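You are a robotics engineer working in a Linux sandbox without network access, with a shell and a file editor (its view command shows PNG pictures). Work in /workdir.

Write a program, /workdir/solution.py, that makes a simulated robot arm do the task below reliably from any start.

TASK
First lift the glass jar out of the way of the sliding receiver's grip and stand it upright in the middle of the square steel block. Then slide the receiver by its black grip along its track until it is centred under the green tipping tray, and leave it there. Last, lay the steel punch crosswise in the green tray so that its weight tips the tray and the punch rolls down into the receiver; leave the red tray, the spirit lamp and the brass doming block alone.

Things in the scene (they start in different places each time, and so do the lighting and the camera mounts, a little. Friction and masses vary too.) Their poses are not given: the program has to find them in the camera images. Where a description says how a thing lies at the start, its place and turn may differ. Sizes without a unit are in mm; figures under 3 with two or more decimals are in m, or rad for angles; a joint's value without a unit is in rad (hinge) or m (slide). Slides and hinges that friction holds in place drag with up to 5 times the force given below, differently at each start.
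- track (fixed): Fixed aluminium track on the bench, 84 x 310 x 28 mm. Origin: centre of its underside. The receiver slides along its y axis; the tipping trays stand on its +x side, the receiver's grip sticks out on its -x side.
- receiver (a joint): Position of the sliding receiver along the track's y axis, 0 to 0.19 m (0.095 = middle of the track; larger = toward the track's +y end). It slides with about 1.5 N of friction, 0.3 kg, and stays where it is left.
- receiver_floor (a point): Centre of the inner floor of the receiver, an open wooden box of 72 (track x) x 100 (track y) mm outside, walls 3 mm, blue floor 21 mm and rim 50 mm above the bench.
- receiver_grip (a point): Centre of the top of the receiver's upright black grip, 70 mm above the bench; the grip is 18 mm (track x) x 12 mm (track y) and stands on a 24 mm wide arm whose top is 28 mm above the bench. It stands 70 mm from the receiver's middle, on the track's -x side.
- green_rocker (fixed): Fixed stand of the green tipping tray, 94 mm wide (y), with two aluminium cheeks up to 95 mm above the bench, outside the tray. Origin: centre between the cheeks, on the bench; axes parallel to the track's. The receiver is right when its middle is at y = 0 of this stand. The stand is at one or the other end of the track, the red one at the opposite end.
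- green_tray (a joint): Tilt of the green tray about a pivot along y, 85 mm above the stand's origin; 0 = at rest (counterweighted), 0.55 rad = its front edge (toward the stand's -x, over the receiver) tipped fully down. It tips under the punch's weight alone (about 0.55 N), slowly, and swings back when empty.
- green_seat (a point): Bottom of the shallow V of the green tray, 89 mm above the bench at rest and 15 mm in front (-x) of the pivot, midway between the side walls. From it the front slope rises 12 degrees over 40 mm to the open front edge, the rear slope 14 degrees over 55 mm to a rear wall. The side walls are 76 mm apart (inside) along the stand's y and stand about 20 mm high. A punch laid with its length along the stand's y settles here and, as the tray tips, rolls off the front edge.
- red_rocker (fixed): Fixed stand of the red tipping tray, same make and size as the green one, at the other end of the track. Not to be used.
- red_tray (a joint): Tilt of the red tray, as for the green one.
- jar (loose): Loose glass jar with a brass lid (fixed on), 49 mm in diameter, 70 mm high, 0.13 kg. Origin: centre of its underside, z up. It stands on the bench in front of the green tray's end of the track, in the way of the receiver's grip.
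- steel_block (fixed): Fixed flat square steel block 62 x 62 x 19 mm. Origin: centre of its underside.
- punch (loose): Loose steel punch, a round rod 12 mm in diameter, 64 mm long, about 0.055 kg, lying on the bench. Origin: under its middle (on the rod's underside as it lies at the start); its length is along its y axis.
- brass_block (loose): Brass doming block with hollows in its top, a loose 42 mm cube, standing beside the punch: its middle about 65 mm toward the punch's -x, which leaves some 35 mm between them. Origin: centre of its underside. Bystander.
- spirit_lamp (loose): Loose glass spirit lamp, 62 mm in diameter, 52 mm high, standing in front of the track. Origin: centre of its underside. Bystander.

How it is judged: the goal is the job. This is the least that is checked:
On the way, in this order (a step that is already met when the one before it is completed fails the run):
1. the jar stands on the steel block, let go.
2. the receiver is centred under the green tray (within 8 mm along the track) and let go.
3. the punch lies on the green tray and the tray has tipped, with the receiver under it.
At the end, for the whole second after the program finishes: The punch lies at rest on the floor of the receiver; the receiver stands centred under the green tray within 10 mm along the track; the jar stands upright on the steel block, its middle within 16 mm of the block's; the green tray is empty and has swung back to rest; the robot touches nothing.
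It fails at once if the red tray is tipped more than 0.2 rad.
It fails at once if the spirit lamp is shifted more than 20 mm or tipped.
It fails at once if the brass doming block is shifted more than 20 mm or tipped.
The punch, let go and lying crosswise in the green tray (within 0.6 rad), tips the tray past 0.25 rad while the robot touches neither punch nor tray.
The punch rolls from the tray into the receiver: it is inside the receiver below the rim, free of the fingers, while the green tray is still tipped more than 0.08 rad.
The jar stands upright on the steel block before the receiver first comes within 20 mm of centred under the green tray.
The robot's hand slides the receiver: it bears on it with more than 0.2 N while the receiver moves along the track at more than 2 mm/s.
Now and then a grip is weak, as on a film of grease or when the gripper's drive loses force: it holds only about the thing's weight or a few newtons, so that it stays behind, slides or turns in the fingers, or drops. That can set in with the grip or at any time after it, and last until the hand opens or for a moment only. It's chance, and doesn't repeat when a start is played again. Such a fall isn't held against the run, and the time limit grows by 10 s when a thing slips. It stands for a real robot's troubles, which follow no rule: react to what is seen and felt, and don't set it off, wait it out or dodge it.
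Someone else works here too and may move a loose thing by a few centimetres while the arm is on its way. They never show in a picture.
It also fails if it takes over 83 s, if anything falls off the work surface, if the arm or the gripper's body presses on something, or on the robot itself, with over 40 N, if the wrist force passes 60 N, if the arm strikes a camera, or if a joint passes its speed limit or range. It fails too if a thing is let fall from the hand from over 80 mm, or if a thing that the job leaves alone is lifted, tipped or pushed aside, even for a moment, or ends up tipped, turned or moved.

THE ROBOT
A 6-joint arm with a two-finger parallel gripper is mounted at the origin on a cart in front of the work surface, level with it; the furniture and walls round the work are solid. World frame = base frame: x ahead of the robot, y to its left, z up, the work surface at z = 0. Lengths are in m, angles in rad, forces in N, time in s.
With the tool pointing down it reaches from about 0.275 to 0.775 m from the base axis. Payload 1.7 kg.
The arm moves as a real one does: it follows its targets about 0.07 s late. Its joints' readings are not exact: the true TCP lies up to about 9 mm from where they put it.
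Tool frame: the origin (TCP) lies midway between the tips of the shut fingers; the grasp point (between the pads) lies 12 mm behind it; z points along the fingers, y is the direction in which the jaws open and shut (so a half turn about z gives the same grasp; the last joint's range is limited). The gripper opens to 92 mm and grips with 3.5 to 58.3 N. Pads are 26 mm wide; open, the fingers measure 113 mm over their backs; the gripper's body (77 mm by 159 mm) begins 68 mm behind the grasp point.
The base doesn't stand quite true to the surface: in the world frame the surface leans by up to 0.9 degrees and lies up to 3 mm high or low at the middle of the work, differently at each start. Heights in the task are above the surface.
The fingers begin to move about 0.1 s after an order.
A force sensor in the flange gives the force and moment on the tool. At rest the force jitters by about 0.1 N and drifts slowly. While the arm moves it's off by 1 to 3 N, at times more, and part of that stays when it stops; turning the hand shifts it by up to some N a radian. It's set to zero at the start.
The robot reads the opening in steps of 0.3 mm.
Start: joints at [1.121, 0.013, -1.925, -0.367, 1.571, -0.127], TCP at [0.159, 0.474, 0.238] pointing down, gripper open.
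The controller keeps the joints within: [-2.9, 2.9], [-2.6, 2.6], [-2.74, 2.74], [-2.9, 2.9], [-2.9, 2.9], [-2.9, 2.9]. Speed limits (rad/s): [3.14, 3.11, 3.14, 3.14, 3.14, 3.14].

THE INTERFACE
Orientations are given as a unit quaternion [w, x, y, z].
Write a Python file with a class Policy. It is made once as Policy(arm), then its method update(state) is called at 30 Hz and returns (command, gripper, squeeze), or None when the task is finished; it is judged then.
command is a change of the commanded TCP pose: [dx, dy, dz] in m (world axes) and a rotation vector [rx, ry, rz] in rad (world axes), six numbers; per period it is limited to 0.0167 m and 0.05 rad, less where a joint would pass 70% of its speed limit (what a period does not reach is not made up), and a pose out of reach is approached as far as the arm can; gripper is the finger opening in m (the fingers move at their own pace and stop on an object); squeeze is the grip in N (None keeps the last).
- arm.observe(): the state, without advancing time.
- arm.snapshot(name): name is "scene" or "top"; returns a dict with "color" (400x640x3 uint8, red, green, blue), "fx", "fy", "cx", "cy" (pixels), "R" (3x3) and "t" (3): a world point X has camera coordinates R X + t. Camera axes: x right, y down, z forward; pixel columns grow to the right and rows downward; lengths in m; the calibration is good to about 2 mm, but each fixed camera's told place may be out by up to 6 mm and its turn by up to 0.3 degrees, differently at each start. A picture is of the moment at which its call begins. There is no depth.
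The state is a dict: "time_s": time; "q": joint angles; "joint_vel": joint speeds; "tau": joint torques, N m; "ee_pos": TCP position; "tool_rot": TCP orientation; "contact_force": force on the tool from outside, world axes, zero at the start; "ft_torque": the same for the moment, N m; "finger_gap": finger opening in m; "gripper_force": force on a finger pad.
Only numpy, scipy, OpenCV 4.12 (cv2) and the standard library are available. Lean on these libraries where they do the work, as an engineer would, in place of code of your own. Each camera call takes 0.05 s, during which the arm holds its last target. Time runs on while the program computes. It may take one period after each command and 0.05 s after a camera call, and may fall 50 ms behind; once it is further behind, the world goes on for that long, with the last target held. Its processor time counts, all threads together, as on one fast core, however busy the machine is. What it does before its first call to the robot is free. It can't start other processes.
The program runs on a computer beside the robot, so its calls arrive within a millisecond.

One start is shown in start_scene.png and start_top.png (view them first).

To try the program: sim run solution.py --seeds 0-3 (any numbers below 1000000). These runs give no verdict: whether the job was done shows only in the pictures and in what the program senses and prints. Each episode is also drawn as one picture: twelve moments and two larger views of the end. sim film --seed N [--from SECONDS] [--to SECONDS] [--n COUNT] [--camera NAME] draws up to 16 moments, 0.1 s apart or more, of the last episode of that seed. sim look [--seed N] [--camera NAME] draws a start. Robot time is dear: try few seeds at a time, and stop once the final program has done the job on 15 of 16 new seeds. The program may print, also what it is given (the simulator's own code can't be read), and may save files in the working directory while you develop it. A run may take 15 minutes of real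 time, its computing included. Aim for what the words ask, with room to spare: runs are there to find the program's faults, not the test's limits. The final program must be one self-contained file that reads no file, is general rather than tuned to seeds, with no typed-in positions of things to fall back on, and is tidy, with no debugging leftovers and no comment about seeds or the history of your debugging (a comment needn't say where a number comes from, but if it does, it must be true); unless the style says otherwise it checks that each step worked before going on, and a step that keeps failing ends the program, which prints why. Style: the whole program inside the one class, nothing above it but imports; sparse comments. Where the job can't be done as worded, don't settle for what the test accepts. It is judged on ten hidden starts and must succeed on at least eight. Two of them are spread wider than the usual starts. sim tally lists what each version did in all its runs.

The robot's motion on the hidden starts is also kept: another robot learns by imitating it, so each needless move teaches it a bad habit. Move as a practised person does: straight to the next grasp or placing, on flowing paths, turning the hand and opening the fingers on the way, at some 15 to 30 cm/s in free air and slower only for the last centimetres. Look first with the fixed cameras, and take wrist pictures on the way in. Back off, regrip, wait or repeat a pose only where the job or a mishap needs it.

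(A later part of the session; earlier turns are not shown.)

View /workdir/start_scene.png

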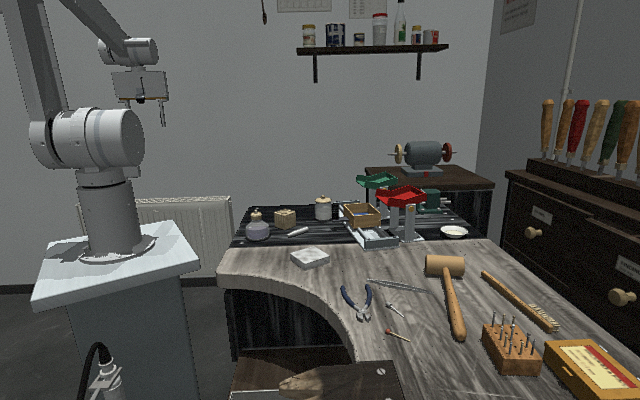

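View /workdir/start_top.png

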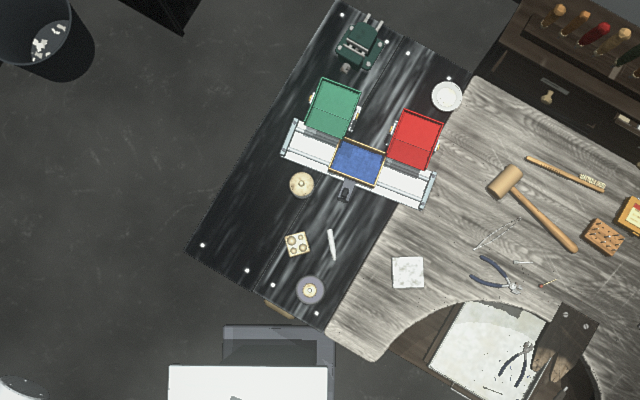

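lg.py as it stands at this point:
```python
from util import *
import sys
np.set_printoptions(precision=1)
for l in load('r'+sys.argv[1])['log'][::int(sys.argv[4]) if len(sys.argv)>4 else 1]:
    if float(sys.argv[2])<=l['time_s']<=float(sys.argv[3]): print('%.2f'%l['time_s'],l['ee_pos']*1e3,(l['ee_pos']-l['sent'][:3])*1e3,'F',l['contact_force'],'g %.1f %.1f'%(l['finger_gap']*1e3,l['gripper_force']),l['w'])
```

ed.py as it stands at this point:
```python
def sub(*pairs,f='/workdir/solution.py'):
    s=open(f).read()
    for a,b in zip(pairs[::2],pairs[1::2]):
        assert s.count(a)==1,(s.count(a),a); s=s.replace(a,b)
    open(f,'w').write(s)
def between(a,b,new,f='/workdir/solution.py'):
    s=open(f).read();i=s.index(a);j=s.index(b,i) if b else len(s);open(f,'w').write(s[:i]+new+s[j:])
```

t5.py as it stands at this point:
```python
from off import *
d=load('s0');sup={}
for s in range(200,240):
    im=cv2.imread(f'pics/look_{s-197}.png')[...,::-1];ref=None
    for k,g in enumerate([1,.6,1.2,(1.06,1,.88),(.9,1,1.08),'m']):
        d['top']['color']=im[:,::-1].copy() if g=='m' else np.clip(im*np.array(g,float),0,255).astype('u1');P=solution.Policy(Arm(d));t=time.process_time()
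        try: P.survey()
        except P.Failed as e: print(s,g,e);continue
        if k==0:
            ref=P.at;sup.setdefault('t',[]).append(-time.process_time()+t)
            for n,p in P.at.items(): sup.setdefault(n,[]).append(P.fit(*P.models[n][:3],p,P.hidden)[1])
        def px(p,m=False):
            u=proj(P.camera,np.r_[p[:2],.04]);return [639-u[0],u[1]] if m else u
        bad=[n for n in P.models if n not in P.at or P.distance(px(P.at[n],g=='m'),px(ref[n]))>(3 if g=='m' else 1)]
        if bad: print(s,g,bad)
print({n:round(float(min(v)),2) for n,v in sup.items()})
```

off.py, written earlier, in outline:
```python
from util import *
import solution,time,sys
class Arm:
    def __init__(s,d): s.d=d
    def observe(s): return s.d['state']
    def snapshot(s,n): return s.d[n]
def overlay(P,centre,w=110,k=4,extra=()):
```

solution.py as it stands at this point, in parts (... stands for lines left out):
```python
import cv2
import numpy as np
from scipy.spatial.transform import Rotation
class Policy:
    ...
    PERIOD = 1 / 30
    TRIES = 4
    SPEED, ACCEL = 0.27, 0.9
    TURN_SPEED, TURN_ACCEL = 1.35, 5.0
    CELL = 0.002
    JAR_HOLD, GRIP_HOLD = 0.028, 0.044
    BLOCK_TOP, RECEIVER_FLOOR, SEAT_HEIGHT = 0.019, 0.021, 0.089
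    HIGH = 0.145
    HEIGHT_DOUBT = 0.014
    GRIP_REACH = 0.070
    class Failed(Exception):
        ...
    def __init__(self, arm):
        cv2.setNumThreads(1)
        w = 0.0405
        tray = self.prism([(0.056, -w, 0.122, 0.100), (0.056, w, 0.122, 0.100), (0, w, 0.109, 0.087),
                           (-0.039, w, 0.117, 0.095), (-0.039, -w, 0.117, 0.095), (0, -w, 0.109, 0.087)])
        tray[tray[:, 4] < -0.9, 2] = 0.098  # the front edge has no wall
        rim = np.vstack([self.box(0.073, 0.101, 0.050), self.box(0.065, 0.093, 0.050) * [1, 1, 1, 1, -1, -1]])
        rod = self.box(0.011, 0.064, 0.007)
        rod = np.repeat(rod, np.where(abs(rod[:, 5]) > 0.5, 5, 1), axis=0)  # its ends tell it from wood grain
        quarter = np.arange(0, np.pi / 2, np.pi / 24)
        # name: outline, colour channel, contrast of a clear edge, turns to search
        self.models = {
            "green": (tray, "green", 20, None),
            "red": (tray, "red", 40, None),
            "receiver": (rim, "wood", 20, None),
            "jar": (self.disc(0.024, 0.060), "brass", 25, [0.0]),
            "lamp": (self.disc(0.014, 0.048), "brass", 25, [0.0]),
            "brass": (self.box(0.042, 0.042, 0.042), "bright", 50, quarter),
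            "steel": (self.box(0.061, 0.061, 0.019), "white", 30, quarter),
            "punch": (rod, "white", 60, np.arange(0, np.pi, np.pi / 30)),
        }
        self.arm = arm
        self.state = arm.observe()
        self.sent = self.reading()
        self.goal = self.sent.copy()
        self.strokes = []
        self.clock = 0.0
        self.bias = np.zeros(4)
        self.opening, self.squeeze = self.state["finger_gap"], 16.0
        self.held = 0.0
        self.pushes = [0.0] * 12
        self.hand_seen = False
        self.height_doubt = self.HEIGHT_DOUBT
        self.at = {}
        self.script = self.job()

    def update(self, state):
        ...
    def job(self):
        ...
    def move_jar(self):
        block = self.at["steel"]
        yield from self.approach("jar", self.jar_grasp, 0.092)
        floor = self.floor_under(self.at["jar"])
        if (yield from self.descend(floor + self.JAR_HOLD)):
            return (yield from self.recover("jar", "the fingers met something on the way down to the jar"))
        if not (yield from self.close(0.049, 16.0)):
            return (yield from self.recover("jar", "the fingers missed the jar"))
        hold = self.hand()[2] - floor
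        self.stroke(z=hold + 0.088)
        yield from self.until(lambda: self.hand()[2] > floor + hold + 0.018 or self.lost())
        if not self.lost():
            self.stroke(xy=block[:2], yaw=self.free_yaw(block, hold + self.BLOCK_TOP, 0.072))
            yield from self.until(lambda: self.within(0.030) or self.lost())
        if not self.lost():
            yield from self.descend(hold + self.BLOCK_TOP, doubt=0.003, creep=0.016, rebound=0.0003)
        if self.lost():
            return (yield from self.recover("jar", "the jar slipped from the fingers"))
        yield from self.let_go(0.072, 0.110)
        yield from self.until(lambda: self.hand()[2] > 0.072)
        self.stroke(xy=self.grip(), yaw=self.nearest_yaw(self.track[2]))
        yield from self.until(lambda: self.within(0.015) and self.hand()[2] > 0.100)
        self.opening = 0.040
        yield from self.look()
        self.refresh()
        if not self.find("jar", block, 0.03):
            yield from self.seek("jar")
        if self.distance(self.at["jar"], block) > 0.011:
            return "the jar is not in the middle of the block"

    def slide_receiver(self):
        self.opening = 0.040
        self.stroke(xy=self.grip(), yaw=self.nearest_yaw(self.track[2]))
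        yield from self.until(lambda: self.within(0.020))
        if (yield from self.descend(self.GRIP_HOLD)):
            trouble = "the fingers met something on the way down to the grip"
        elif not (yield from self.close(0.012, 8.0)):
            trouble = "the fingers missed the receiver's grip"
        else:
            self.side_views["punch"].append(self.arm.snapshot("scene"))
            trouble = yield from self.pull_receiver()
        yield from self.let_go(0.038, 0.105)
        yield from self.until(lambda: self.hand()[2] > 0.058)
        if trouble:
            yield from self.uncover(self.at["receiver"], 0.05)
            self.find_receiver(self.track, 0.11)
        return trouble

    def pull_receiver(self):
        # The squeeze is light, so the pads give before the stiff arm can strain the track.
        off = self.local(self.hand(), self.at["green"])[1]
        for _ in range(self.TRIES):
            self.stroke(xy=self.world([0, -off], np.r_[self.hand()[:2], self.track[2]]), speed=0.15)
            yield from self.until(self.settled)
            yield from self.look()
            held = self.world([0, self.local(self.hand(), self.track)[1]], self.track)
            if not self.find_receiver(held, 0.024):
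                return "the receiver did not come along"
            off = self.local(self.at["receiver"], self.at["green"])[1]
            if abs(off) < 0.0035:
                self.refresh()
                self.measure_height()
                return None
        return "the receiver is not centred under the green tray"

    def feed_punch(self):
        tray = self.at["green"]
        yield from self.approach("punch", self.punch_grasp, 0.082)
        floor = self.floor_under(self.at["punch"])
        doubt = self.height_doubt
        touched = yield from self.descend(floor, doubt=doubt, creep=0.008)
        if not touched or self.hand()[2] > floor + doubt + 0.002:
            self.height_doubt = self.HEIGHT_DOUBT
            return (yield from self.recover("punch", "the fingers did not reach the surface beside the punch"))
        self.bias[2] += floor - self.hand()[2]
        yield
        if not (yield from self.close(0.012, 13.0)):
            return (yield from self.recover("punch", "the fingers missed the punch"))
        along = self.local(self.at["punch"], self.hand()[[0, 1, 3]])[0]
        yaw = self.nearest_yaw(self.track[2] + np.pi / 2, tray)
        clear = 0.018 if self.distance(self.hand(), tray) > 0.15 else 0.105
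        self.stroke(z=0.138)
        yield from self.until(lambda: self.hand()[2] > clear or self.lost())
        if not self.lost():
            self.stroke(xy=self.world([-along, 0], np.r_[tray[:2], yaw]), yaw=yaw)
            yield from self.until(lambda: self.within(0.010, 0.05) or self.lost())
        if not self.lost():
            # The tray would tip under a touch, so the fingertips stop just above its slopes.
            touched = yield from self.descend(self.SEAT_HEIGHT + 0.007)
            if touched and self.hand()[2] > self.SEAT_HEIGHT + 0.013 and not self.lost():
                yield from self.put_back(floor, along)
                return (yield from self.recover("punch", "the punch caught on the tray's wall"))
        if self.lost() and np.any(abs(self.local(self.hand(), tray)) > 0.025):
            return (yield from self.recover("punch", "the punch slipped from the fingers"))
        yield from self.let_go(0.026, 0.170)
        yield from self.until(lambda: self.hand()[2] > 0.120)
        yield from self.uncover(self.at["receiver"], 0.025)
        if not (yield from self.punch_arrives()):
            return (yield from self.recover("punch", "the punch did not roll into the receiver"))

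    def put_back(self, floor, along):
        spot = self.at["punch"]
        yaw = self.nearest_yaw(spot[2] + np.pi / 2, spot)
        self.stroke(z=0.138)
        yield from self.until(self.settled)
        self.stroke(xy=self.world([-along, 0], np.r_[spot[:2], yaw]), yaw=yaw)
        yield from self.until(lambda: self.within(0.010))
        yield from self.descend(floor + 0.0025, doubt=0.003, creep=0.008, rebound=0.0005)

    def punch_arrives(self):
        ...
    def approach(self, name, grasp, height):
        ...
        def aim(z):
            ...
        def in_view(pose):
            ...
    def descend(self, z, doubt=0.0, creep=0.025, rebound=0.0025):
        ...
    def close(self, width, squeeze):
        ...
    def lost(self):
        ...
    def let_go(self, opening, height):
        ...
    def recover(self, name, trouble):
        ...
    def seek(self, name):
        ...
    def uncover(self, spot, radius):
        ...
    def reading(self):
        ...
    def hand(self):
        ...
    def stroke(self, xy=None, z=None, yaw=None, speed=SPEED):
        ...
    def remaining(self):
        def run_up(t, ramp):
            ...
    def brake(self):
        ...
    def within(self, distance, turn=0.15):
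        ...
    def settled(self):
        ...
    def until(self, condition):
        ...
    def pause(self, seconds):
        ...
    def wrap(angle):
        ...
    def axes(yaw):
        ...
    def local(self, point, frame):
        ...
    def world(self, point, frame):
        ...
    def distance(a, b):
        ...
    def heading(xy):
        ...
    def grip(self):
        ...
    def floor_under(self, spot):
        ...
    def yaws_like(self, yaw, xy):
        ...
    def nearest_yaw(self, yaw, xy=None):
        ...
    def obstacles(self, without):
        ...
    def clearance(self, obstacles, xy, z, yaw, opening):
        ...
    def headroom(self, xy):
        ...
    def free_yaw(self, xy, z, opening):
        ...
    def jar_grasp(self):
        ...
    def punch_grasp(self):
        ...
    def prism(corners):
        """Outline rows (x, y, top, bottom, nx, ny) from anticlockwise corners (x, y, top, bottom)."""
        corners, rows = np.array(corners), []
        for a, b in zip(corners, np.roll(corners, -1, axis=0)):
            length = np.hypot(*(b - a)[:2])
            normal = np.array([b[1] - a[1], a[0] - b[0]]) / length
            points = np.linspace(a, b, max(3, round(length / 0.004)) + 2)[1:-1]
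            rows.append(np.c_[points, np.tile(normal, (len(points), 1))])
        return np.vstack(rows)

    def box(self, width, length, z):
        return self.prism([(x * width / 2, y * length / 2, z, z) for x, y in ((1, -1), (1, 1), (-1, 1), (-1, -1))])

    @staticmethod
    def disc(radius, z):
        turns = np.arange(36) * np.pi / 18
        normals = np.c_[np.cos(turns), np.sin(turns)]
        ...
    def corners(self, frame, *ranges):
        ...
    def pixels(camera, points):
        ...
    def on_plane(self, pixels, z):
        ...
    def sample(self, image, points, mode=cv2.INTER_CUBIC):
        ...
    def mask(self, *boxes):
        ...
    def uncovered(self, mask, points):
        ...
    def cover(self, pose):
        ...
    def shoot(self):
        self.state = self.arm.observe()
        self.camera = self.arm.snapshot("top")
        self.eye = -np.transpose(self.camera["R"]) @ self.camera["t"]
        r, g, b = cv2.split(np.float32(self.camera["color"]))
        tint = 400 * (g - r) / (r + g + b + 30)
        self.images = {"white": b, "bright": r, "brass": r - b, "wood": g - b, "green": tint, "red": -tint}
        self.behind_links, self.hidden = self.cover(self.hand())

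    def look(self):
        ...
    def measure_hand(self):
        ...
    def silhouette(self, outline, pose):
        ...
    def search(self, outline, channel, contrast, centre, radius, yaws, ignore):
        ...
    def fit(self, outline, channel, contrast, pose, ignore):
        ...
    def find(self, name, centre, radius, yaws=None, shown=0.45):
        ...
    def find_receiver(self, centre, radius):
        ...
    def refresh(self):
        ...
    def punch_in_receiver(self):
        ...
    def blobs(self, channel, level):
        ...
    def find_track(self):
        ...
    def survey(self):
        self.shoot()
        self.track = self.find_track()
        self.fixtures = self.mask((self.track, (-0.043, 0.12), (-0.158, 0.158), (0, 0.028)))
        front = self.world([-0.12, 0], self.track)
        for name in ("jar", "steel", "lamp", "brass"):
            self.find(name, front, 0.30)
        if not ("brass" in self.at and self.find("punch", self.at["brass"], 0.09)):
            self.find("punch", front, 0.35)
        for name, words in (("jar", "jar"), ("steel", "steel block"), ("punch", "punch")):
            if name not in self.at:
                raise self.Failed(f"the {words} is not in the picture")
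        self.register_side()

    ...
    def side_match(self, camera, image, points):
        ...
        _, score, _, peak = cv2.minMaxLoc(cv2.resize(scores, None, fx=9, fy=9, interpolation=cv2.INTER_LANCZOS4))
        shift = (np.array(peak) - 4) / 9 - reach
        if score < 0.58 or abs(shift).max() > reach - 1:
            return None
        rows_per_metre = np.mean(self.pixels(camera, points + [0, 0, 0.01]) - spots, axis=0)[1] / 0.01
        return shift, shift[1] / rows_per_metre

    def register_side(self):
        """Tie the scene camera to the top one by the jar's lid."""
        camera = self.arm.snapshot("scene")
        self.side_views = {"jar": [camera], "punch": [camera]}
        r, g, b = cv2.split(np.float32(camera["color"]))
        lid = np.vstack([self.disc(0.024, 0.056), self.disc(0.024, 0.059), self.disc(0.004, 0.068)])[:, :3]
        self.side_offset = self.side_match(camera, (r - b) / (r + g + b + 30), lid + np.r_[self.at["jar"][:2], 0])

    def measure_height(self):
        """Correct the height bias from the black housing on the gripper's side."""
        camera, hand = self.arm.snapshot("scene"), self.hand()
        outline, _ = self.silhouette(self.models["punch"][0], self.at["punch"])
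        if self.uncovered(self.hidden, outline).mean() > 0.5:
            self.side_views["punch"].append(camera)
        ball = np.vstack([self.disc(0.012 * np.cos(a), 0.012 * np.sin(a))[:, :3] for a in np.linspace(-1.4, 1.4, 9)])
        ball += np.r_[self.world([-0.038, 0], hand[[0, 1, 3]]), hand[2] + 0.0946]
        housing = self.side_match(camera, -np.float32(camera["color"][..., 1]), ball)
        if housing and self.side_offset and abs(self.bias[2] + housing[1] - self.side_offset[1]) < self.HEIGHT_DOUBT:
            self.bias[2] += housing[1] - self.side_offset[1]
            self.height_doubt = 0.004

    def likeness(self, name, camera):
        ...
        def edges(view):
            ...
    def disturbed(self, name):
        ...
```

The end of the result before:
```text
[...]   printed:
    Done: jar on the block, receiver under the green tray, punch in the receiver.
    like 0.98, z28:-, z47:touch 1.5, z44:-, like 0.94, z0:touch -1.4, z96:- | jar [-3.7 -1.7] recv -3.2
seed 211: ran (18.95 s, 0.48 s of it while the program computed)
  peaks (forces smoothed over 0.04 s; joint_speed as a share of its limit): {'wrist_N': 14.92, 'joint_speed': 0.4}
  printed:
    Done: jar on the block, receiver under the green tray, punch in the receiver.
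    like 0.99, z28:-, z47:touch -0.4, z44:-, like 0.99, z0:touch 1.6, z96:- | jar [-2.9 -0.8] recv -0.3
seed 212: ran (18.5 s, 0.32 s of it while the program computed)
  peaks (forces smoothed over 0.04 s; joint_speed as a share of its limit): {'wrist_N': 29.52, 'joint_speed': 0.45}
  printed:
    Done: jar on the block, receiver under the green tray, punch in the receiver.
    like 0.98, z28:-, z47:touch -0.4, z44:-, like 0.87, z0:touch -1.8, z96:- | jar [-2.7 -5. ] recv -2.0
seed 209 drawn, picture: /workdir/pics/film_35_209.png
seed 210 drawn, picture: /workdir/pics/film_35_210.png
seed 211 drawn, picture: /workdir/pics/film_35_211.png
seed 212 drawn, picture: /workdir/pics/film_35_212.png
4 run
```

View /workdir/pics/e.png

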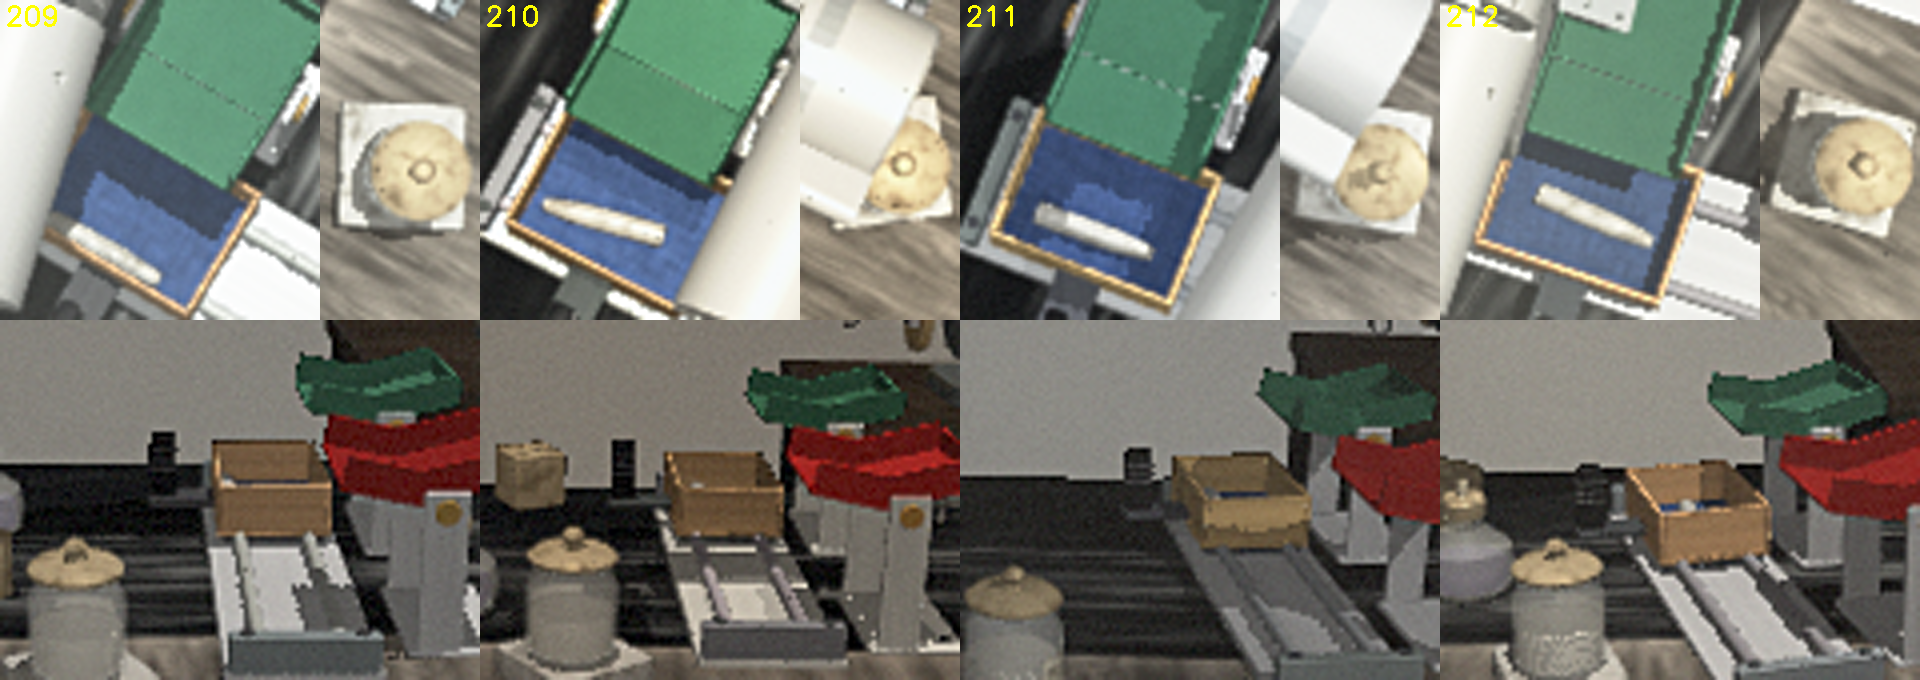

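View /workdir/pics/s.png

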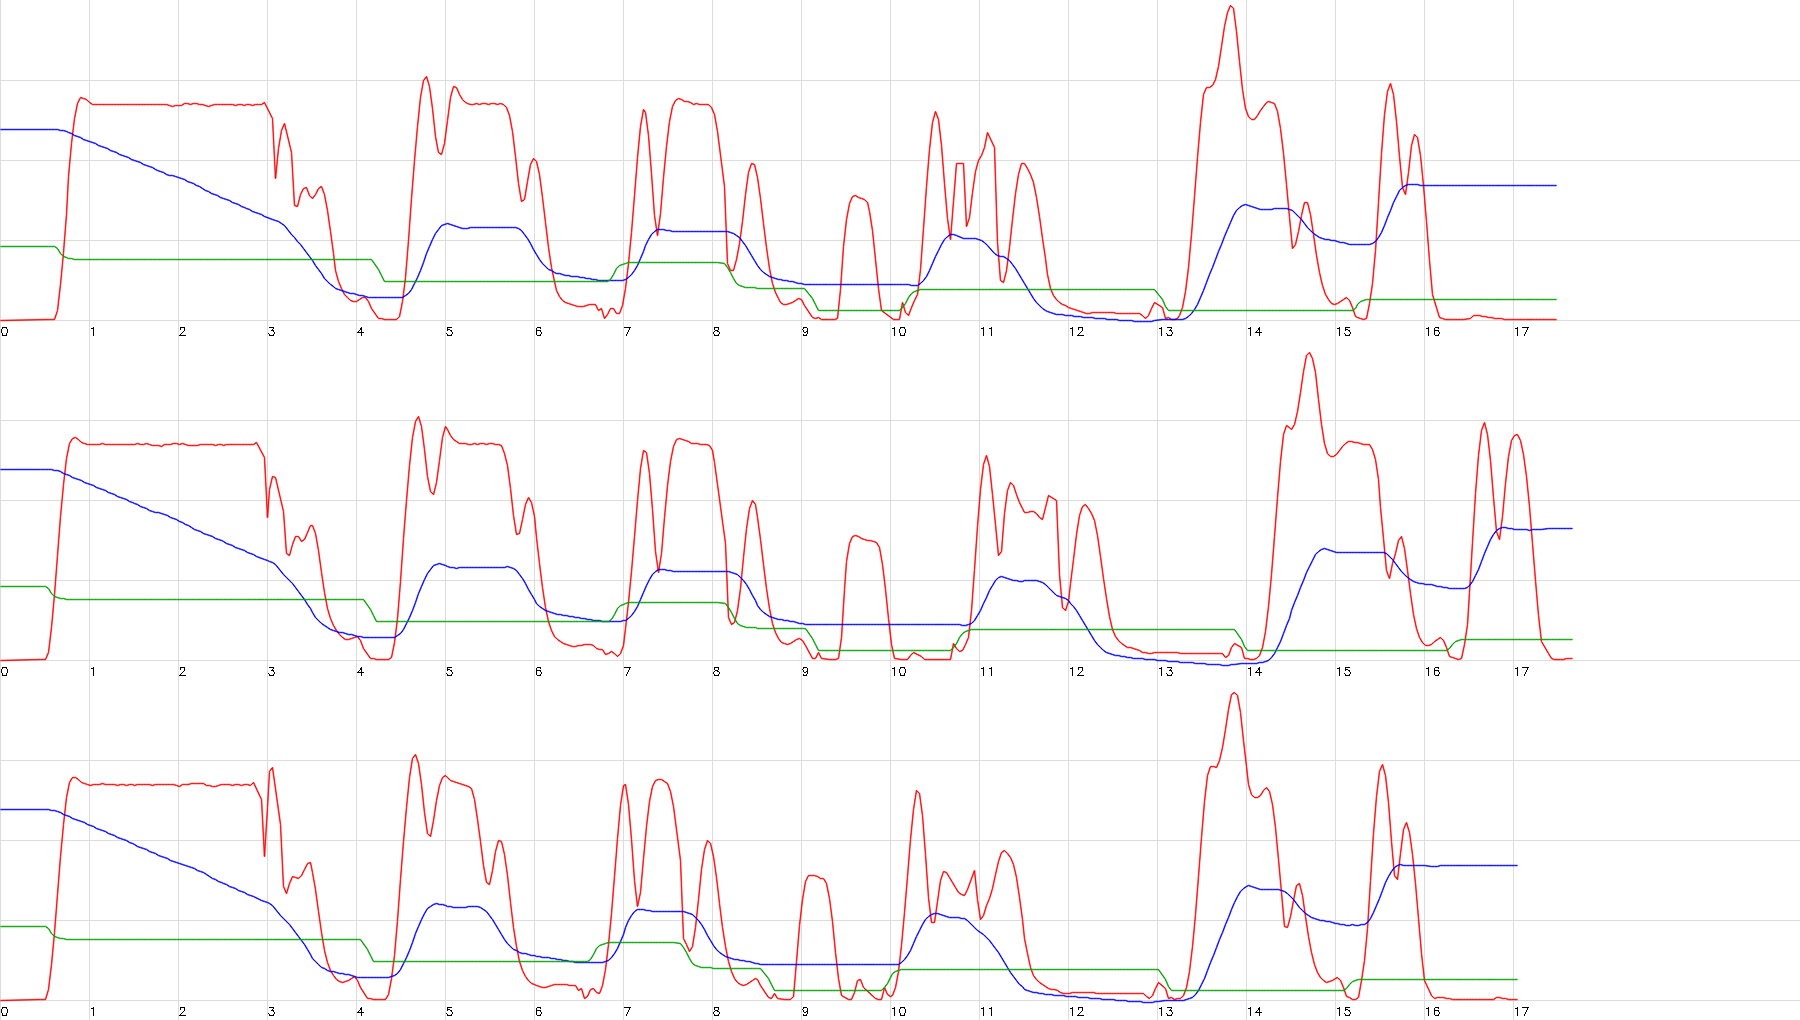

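```bash
cd /workdir; python3 lg.py 210 9.8 10.9 3; python3 lg.py 212 12.85 13.1;python3 lg.py 212 6.4 6.7; cp solution.py old.py; python3 - <<'E'
from ed import *
sub('''        rim = np.vstack([self.box(0.073, 0.101, 0.050), self.box(0.065, 0.093, 0.050) * [1, 1, 1, 1, -1, -1]])
''','''        blue = self.box(0.066, 0.094, self.RECEIVER_FLOOR, 0.050)  # the near rim cuts off the floor
''','(rim, "wood", 20','(blue, "blue", 40','"wood": g - b,','"blue": -warmth, "warm": warmth,\n                      ',
'''        tint = 400 * (g - r) / (r + g + b + 30)
''','''        scale = 400 / (r + g + b + 30)
        tint, warmth = (g - r) * scale, (r - b) * scale
''','0.042, 0.042, 0.042), "bright", 50','0.042, 0.042, 0.042, 0.0), "warm", 20',
'''    def box(self, width, length, z):
        return self.prism([(x * width / 2, y * length / 2, z, z) for x, y in ((1, -1), (1, 1), (-1, 1), (-1, -1))])''',
'''    def box(self, width, length, z, near_z=None):
        return self.prism([(x * width / 2, y * length / 2, z, z if near_z is None else near_z)
                           for x, y in ((1, -1), (1, 1), (-1, 1), (-1, -1))])''',
'''"""Outline rows (x, y, top, bottom, nx, ny) from anticlockwise corners (x, y, top, bottom)."""''',
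'''"""Outline rows (x, y, z, near z, nx, ny) from anticlockwise corners; near z is for sides facing the camera."""''',
'''        self.stroke(z=0.138)
        yield from self.until(lambda: self.hand()[2] > clear''','''        self.stroke(z=0.138, speed=0.23)
        yield from self.until(lambda: self.hand()[2] > clear''','clear = 0.018','clear = 0.050',
'''            self.stroke(xy=self.world([0, -off], np.r_[self.hand()[:2], self.track[2]]), speed=0.15)
''','''            travel = -off - np.copysign(0.0015, off)  # friction leaves the hand a little short
            self.stroke(xy=self.world([0, travel], np.r_[self.hand()[:2], self.track[2]]), speed=0.15)
''','''        if not self.find("jar", block, 0.03):
''','''        if not (self.find("jar", block, 0.03) or self.side_find_jar(block)):
''','self.hand()[2] > 0.072','self.hand()[2] > 0.062','self.hand()[2] > 0.058','self.hand()[2] > 0.052',
'''        if not ("brass" in''','''        if "jar" not in self.at:  # glare can bleach the lid
            self.models["jar"] = (self.models["jar"][0], "bright", 40, [0.0])
            self.find("jar", self.world([-0.14, 0], self.at["green"]), 0.05)
        if not ("brass" in''')
between('    def register_side','    def measure_height','''    def match_lid(self, camera, spot):
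        r, g, b = cv2.split(np.float32(camera["color"]))
        lid = np.vstack([self.disc(0.024, 0.056), self.disc(0.024, 0.059), self.disc(0.004, 0.068)])[:, :3]
        return self.side_match(camera, (r - b) / (r + g + b + 30), lid + np.r_[spot[:2], self.floor_under(spot)])

    def register_side(self):
        """Tie the scene camera to the top one by the jar's lid."""
        camera = self.arm.snapshot("scene")
        self.side_views = {"jar": [camera], "punch": [camera]}
        self.side_offset = self.match_lid(camera, self.at["jar"])

    def side_find_jar(self, spot):
        """Note the jar at `spot` if its lid shows it standing there."""
        lid = self.match_lid(self.arm.snapshot("scene"), spot)
        found = bool(lid and self.side_offset) and np.all(abs(lid[0] - self.side_offset[0]) < [5, 3])
        if found:
            self.at["jar"] = spot.copy()
        return found

''')
E
OMP_NUM_THREADS=1 python3 t5.py; python3 - <<'E'
from off import *
import old
np.set_printoptions(precision=1)
for s in range(14):
    d=load(f'z{s}')['pics'];o=[]
    for M in(old,solution):
        A=Arm(d[0]);P=M.Policy(A);P.survey();o.append(P.local(P.at['receiver'],P.at['green'])*1e3)
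        A.d=d[5];P.bias[:2]=d[6]['bias'][:2];P.shoot();h=P.local(P.hand(),P.at['green'])[1]
        f=P.find_receiver(P.world([0,P.local(P.hand(),P.track)[1]],P.track),.024);o.append('%s %.1f %.2f'%(f,(P.local(P.at['receiver'],P.at['green'])[1]-h)*1e3,P.fit(*P.models['receiver'][:3],P.at['receiver'],P.hidden)[1]))
    l=P.match_lid(d[4]['scene'],P.at['steel']);print(s,*o,l and l[0]-P.side_offset[0])
E
```

```text
9.82 [ 521.6 -107.9   44. ] [ -8.  -15.3  -0. ] F [  3.5 -13.1  -9.6] g 12.1 8.0 pull_receiver/until
9.92 [528.1 -96.   43.8] [-3.5 -7.1 -0.2] F [  5.  -11.4  -9.8] g 12.1 8.0 pull_receiver/until
10.02 [530.7 -91.4  43.8] [-0.9 -2.5 -0.2] F [  4.8 -11.7  -9.3] g 12.1 8.0 pull_receiver/look
10.17 [530.7 -91.3  43.8] [-1.9 -3.6 -0.2] F [  4.8 -12.5  -9.6] g 12.1 8.0 pull_receiver/until
10.27 [531.  -90.9  43.8] [-1.7 -3.2 -0.2] F [  0.8 -10.7  -6. ] g 12.1 8.0 pull_receiver/until
10.42 [531.1 -90.5  43.8] [-1.5 -2.8 -0.2] F [  1.1 -10.8  -6.3] g 12.1 8.0 pull_receiver/until
10.62 [531.1 -90.5  43.8] [-1.5 -2.8 -0.2] F [  1.  -11.   -6.5] g 12.1 8.0 let_go/until
10.72 [531.4 -89.9  43.8] [-1.3 -2.1 -0.3] F [-2.5 -4.   0.2] g 15.0 0.0 until
10.82 [531.5 -88.8  43.7] [-1.1 -1.  -6.5] F [-1.8 -3.9 -0.1] g 33.2 0.0 until
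12.85 [423.7 -55.1  -2.6] [0.1 0.4 1.3] F [ 1.  -2.3  0.3] g 38.1 0.0 descend/descend
12.88 [423.8 -55.1  -2.8] [ 0.2  0.3 -2.5] F [-15.2   1.4  23.5] g 38.1 11.7 
12.92 [423.8 -55.1  -2.8] [ 0.2  0.3 -2.5] F [-24.1   2.7  31.9] g 38.1 16.0 close/pause
12.95 [423.7 -55.1  -2.6] [ 0.2  0.4 -2.4] F [ 0.8 -2.2  0. ] g 38.1 0.2 close/pause
12.98 [423.6 -55.   -2.2] [-0.   0.4 -1.9] F [ 0.7 -2.6 -0.4] g 38.1 0.0 close/look
13.02 [423.7 -55.1  -1.5] [ 0.1  0.4 -1.2] F [ 1.  -2.4  0.2] g 38.1 0.0 close
13.10 [424.2 -55.2  -0.4] [ 0.6  0.2 -0.1] F [ 1.  -2.6 -0.2] g 25.5 0.0 close
6.40 [ 328.6 -286.5   48.2] [-0.4 -0.5  2.3] F [-0.2 -5.5 -1.5] g 48.2 16.0 descend/descend
6.43 [ 328.7 -286.4   47.6] [-0.3 -0.4  2.2] F [ 0.1 -5.5 -1.4] g 48.2 16.0 descend/descend
6.47 [ 328.7 -286.3   47.1] [-0.3 -0.3  2.2] F [ 0.5 -5.6 -1.6] g 48.2 16.0 descend/descend
6.50 [ 329.  -286.5   46.8] [ 0.  -0.5 -0.3] F [-1.6 -4.9  9. ] g 48.2 16.0 let_go/until
6.53 [ 329.4 -286.8   46.8] [ 0.4 -0.8 -0.3] F [-1.1 -4.3 10.3] g 48.2 16.0 let_go/until
6.57 [ 329.4 -286.8   46.9] [ 0.5 -0.8 -0.3] F [-1.4 -5.1  7.5] g 48.2 16.0 let_go/until
6.60 [ 329.4 -286.6   46.9] [ 0.4 -0.7 -0.2] F [-0.1 -6.3  4.7] g 48.2 16.0 let_go/until
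6.63 [ 329.1 -286.3   46.7] [ 0.1 -0.4 -0.5] F [ 0.1 -5.1 -0.1] g 51.2 0.0 until
6.67 [ 328.8 -286.    46.4] [-0.1 -0.1 -1.6] F [ 0.5 -5.4 -0.2] g 57.1 0.0 until
6.70 [ 328.7 -285.8   46.3] [-0.3  0.1 -3.6] F [ 0.5 -5.2 -0.4] g 64.1 0.0 until
201 1 ['brass']
201 0.6 ['brass']
201 1.2 ['brass']
201 (1.06, 1, 0.88) ['brass']
201 (0.9, 1, 1.08) ['brass']
0 [-59.7 -87.5] True -0.5 0.68 [-59.1 -88. ] True 0.0 1.00 [-1.   0.9]
1 [-59.4 -79.7] True -0.6 0.47 [-59.6 -79.3] True -0.2 0.98 [1.4 0.7]
2 [-59.9 -76.4] True -0.8 0.73 [-58.8 -75.7] True -0.3 1.00 [-1.7  2.7]
3 [-58.7 -96.2] True -2.1 0.68 [-58.  -96.3] True -1.3 1.00 [-0.3  2.4]
4 [-59.5 -82.9] True -0.2 0.52 [-59.3 -82.9] True 0.1 0.96 [-0.4 -0.6]
5 [-58.8 -92.9] True 0.1 0.70 [-58.6 -92.4] True 1.0 0.98 [0.3 2.1]
6 [-59.4 -75.1] True -1.2 0.65 [-59.4 -74.8] True -0.7 0.98 [-0.9 -0.3]
7 [-58.9 -74.1] True 0.4 0.67 [-58.5 -73.3] True 1.3 1.00 [0. 2.]
8 [-59.3 -65.3] True -1.1 0.70 [-59.2 -65.3] True -0.5 0.95 [-0.2  0.1]
9 [-59.5 -81.8] True -1.7 0.50 [-59.4 -81.9] True -1.2 1.00 [-2.2  0.7]
10 [-59.5 -83.9] True 0.5 0.48 [-59.5 -83.2] True 1.2 1.00 [ 0.2 -0.4]
11 [-58.9 -85.9] True -1.4 0.45 [-58.1 -84.9] True -1.1 0.97 [-0.3  1. ]
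12 [-59.  -82.5] True -0.2 0.45 [-58.3 -81.6] True 0.4 0.93 None
13 [-59.6 -81.4] True -0.8 0.50 [-59.5 -81. ] True -0.2 0.60 [-1.9  1. ]
Traceback (most recent call last):
  File "/workdir/t5.py", line 14, in <module>
    bad=[n for n in P.models if n not in P.at or P.distance(px(P.at[n],g=='m'),px(ref[n]))>(3 if g=='m' else 1)]
                                                                                  ~~~^^^
KeyError: 'brass'
```

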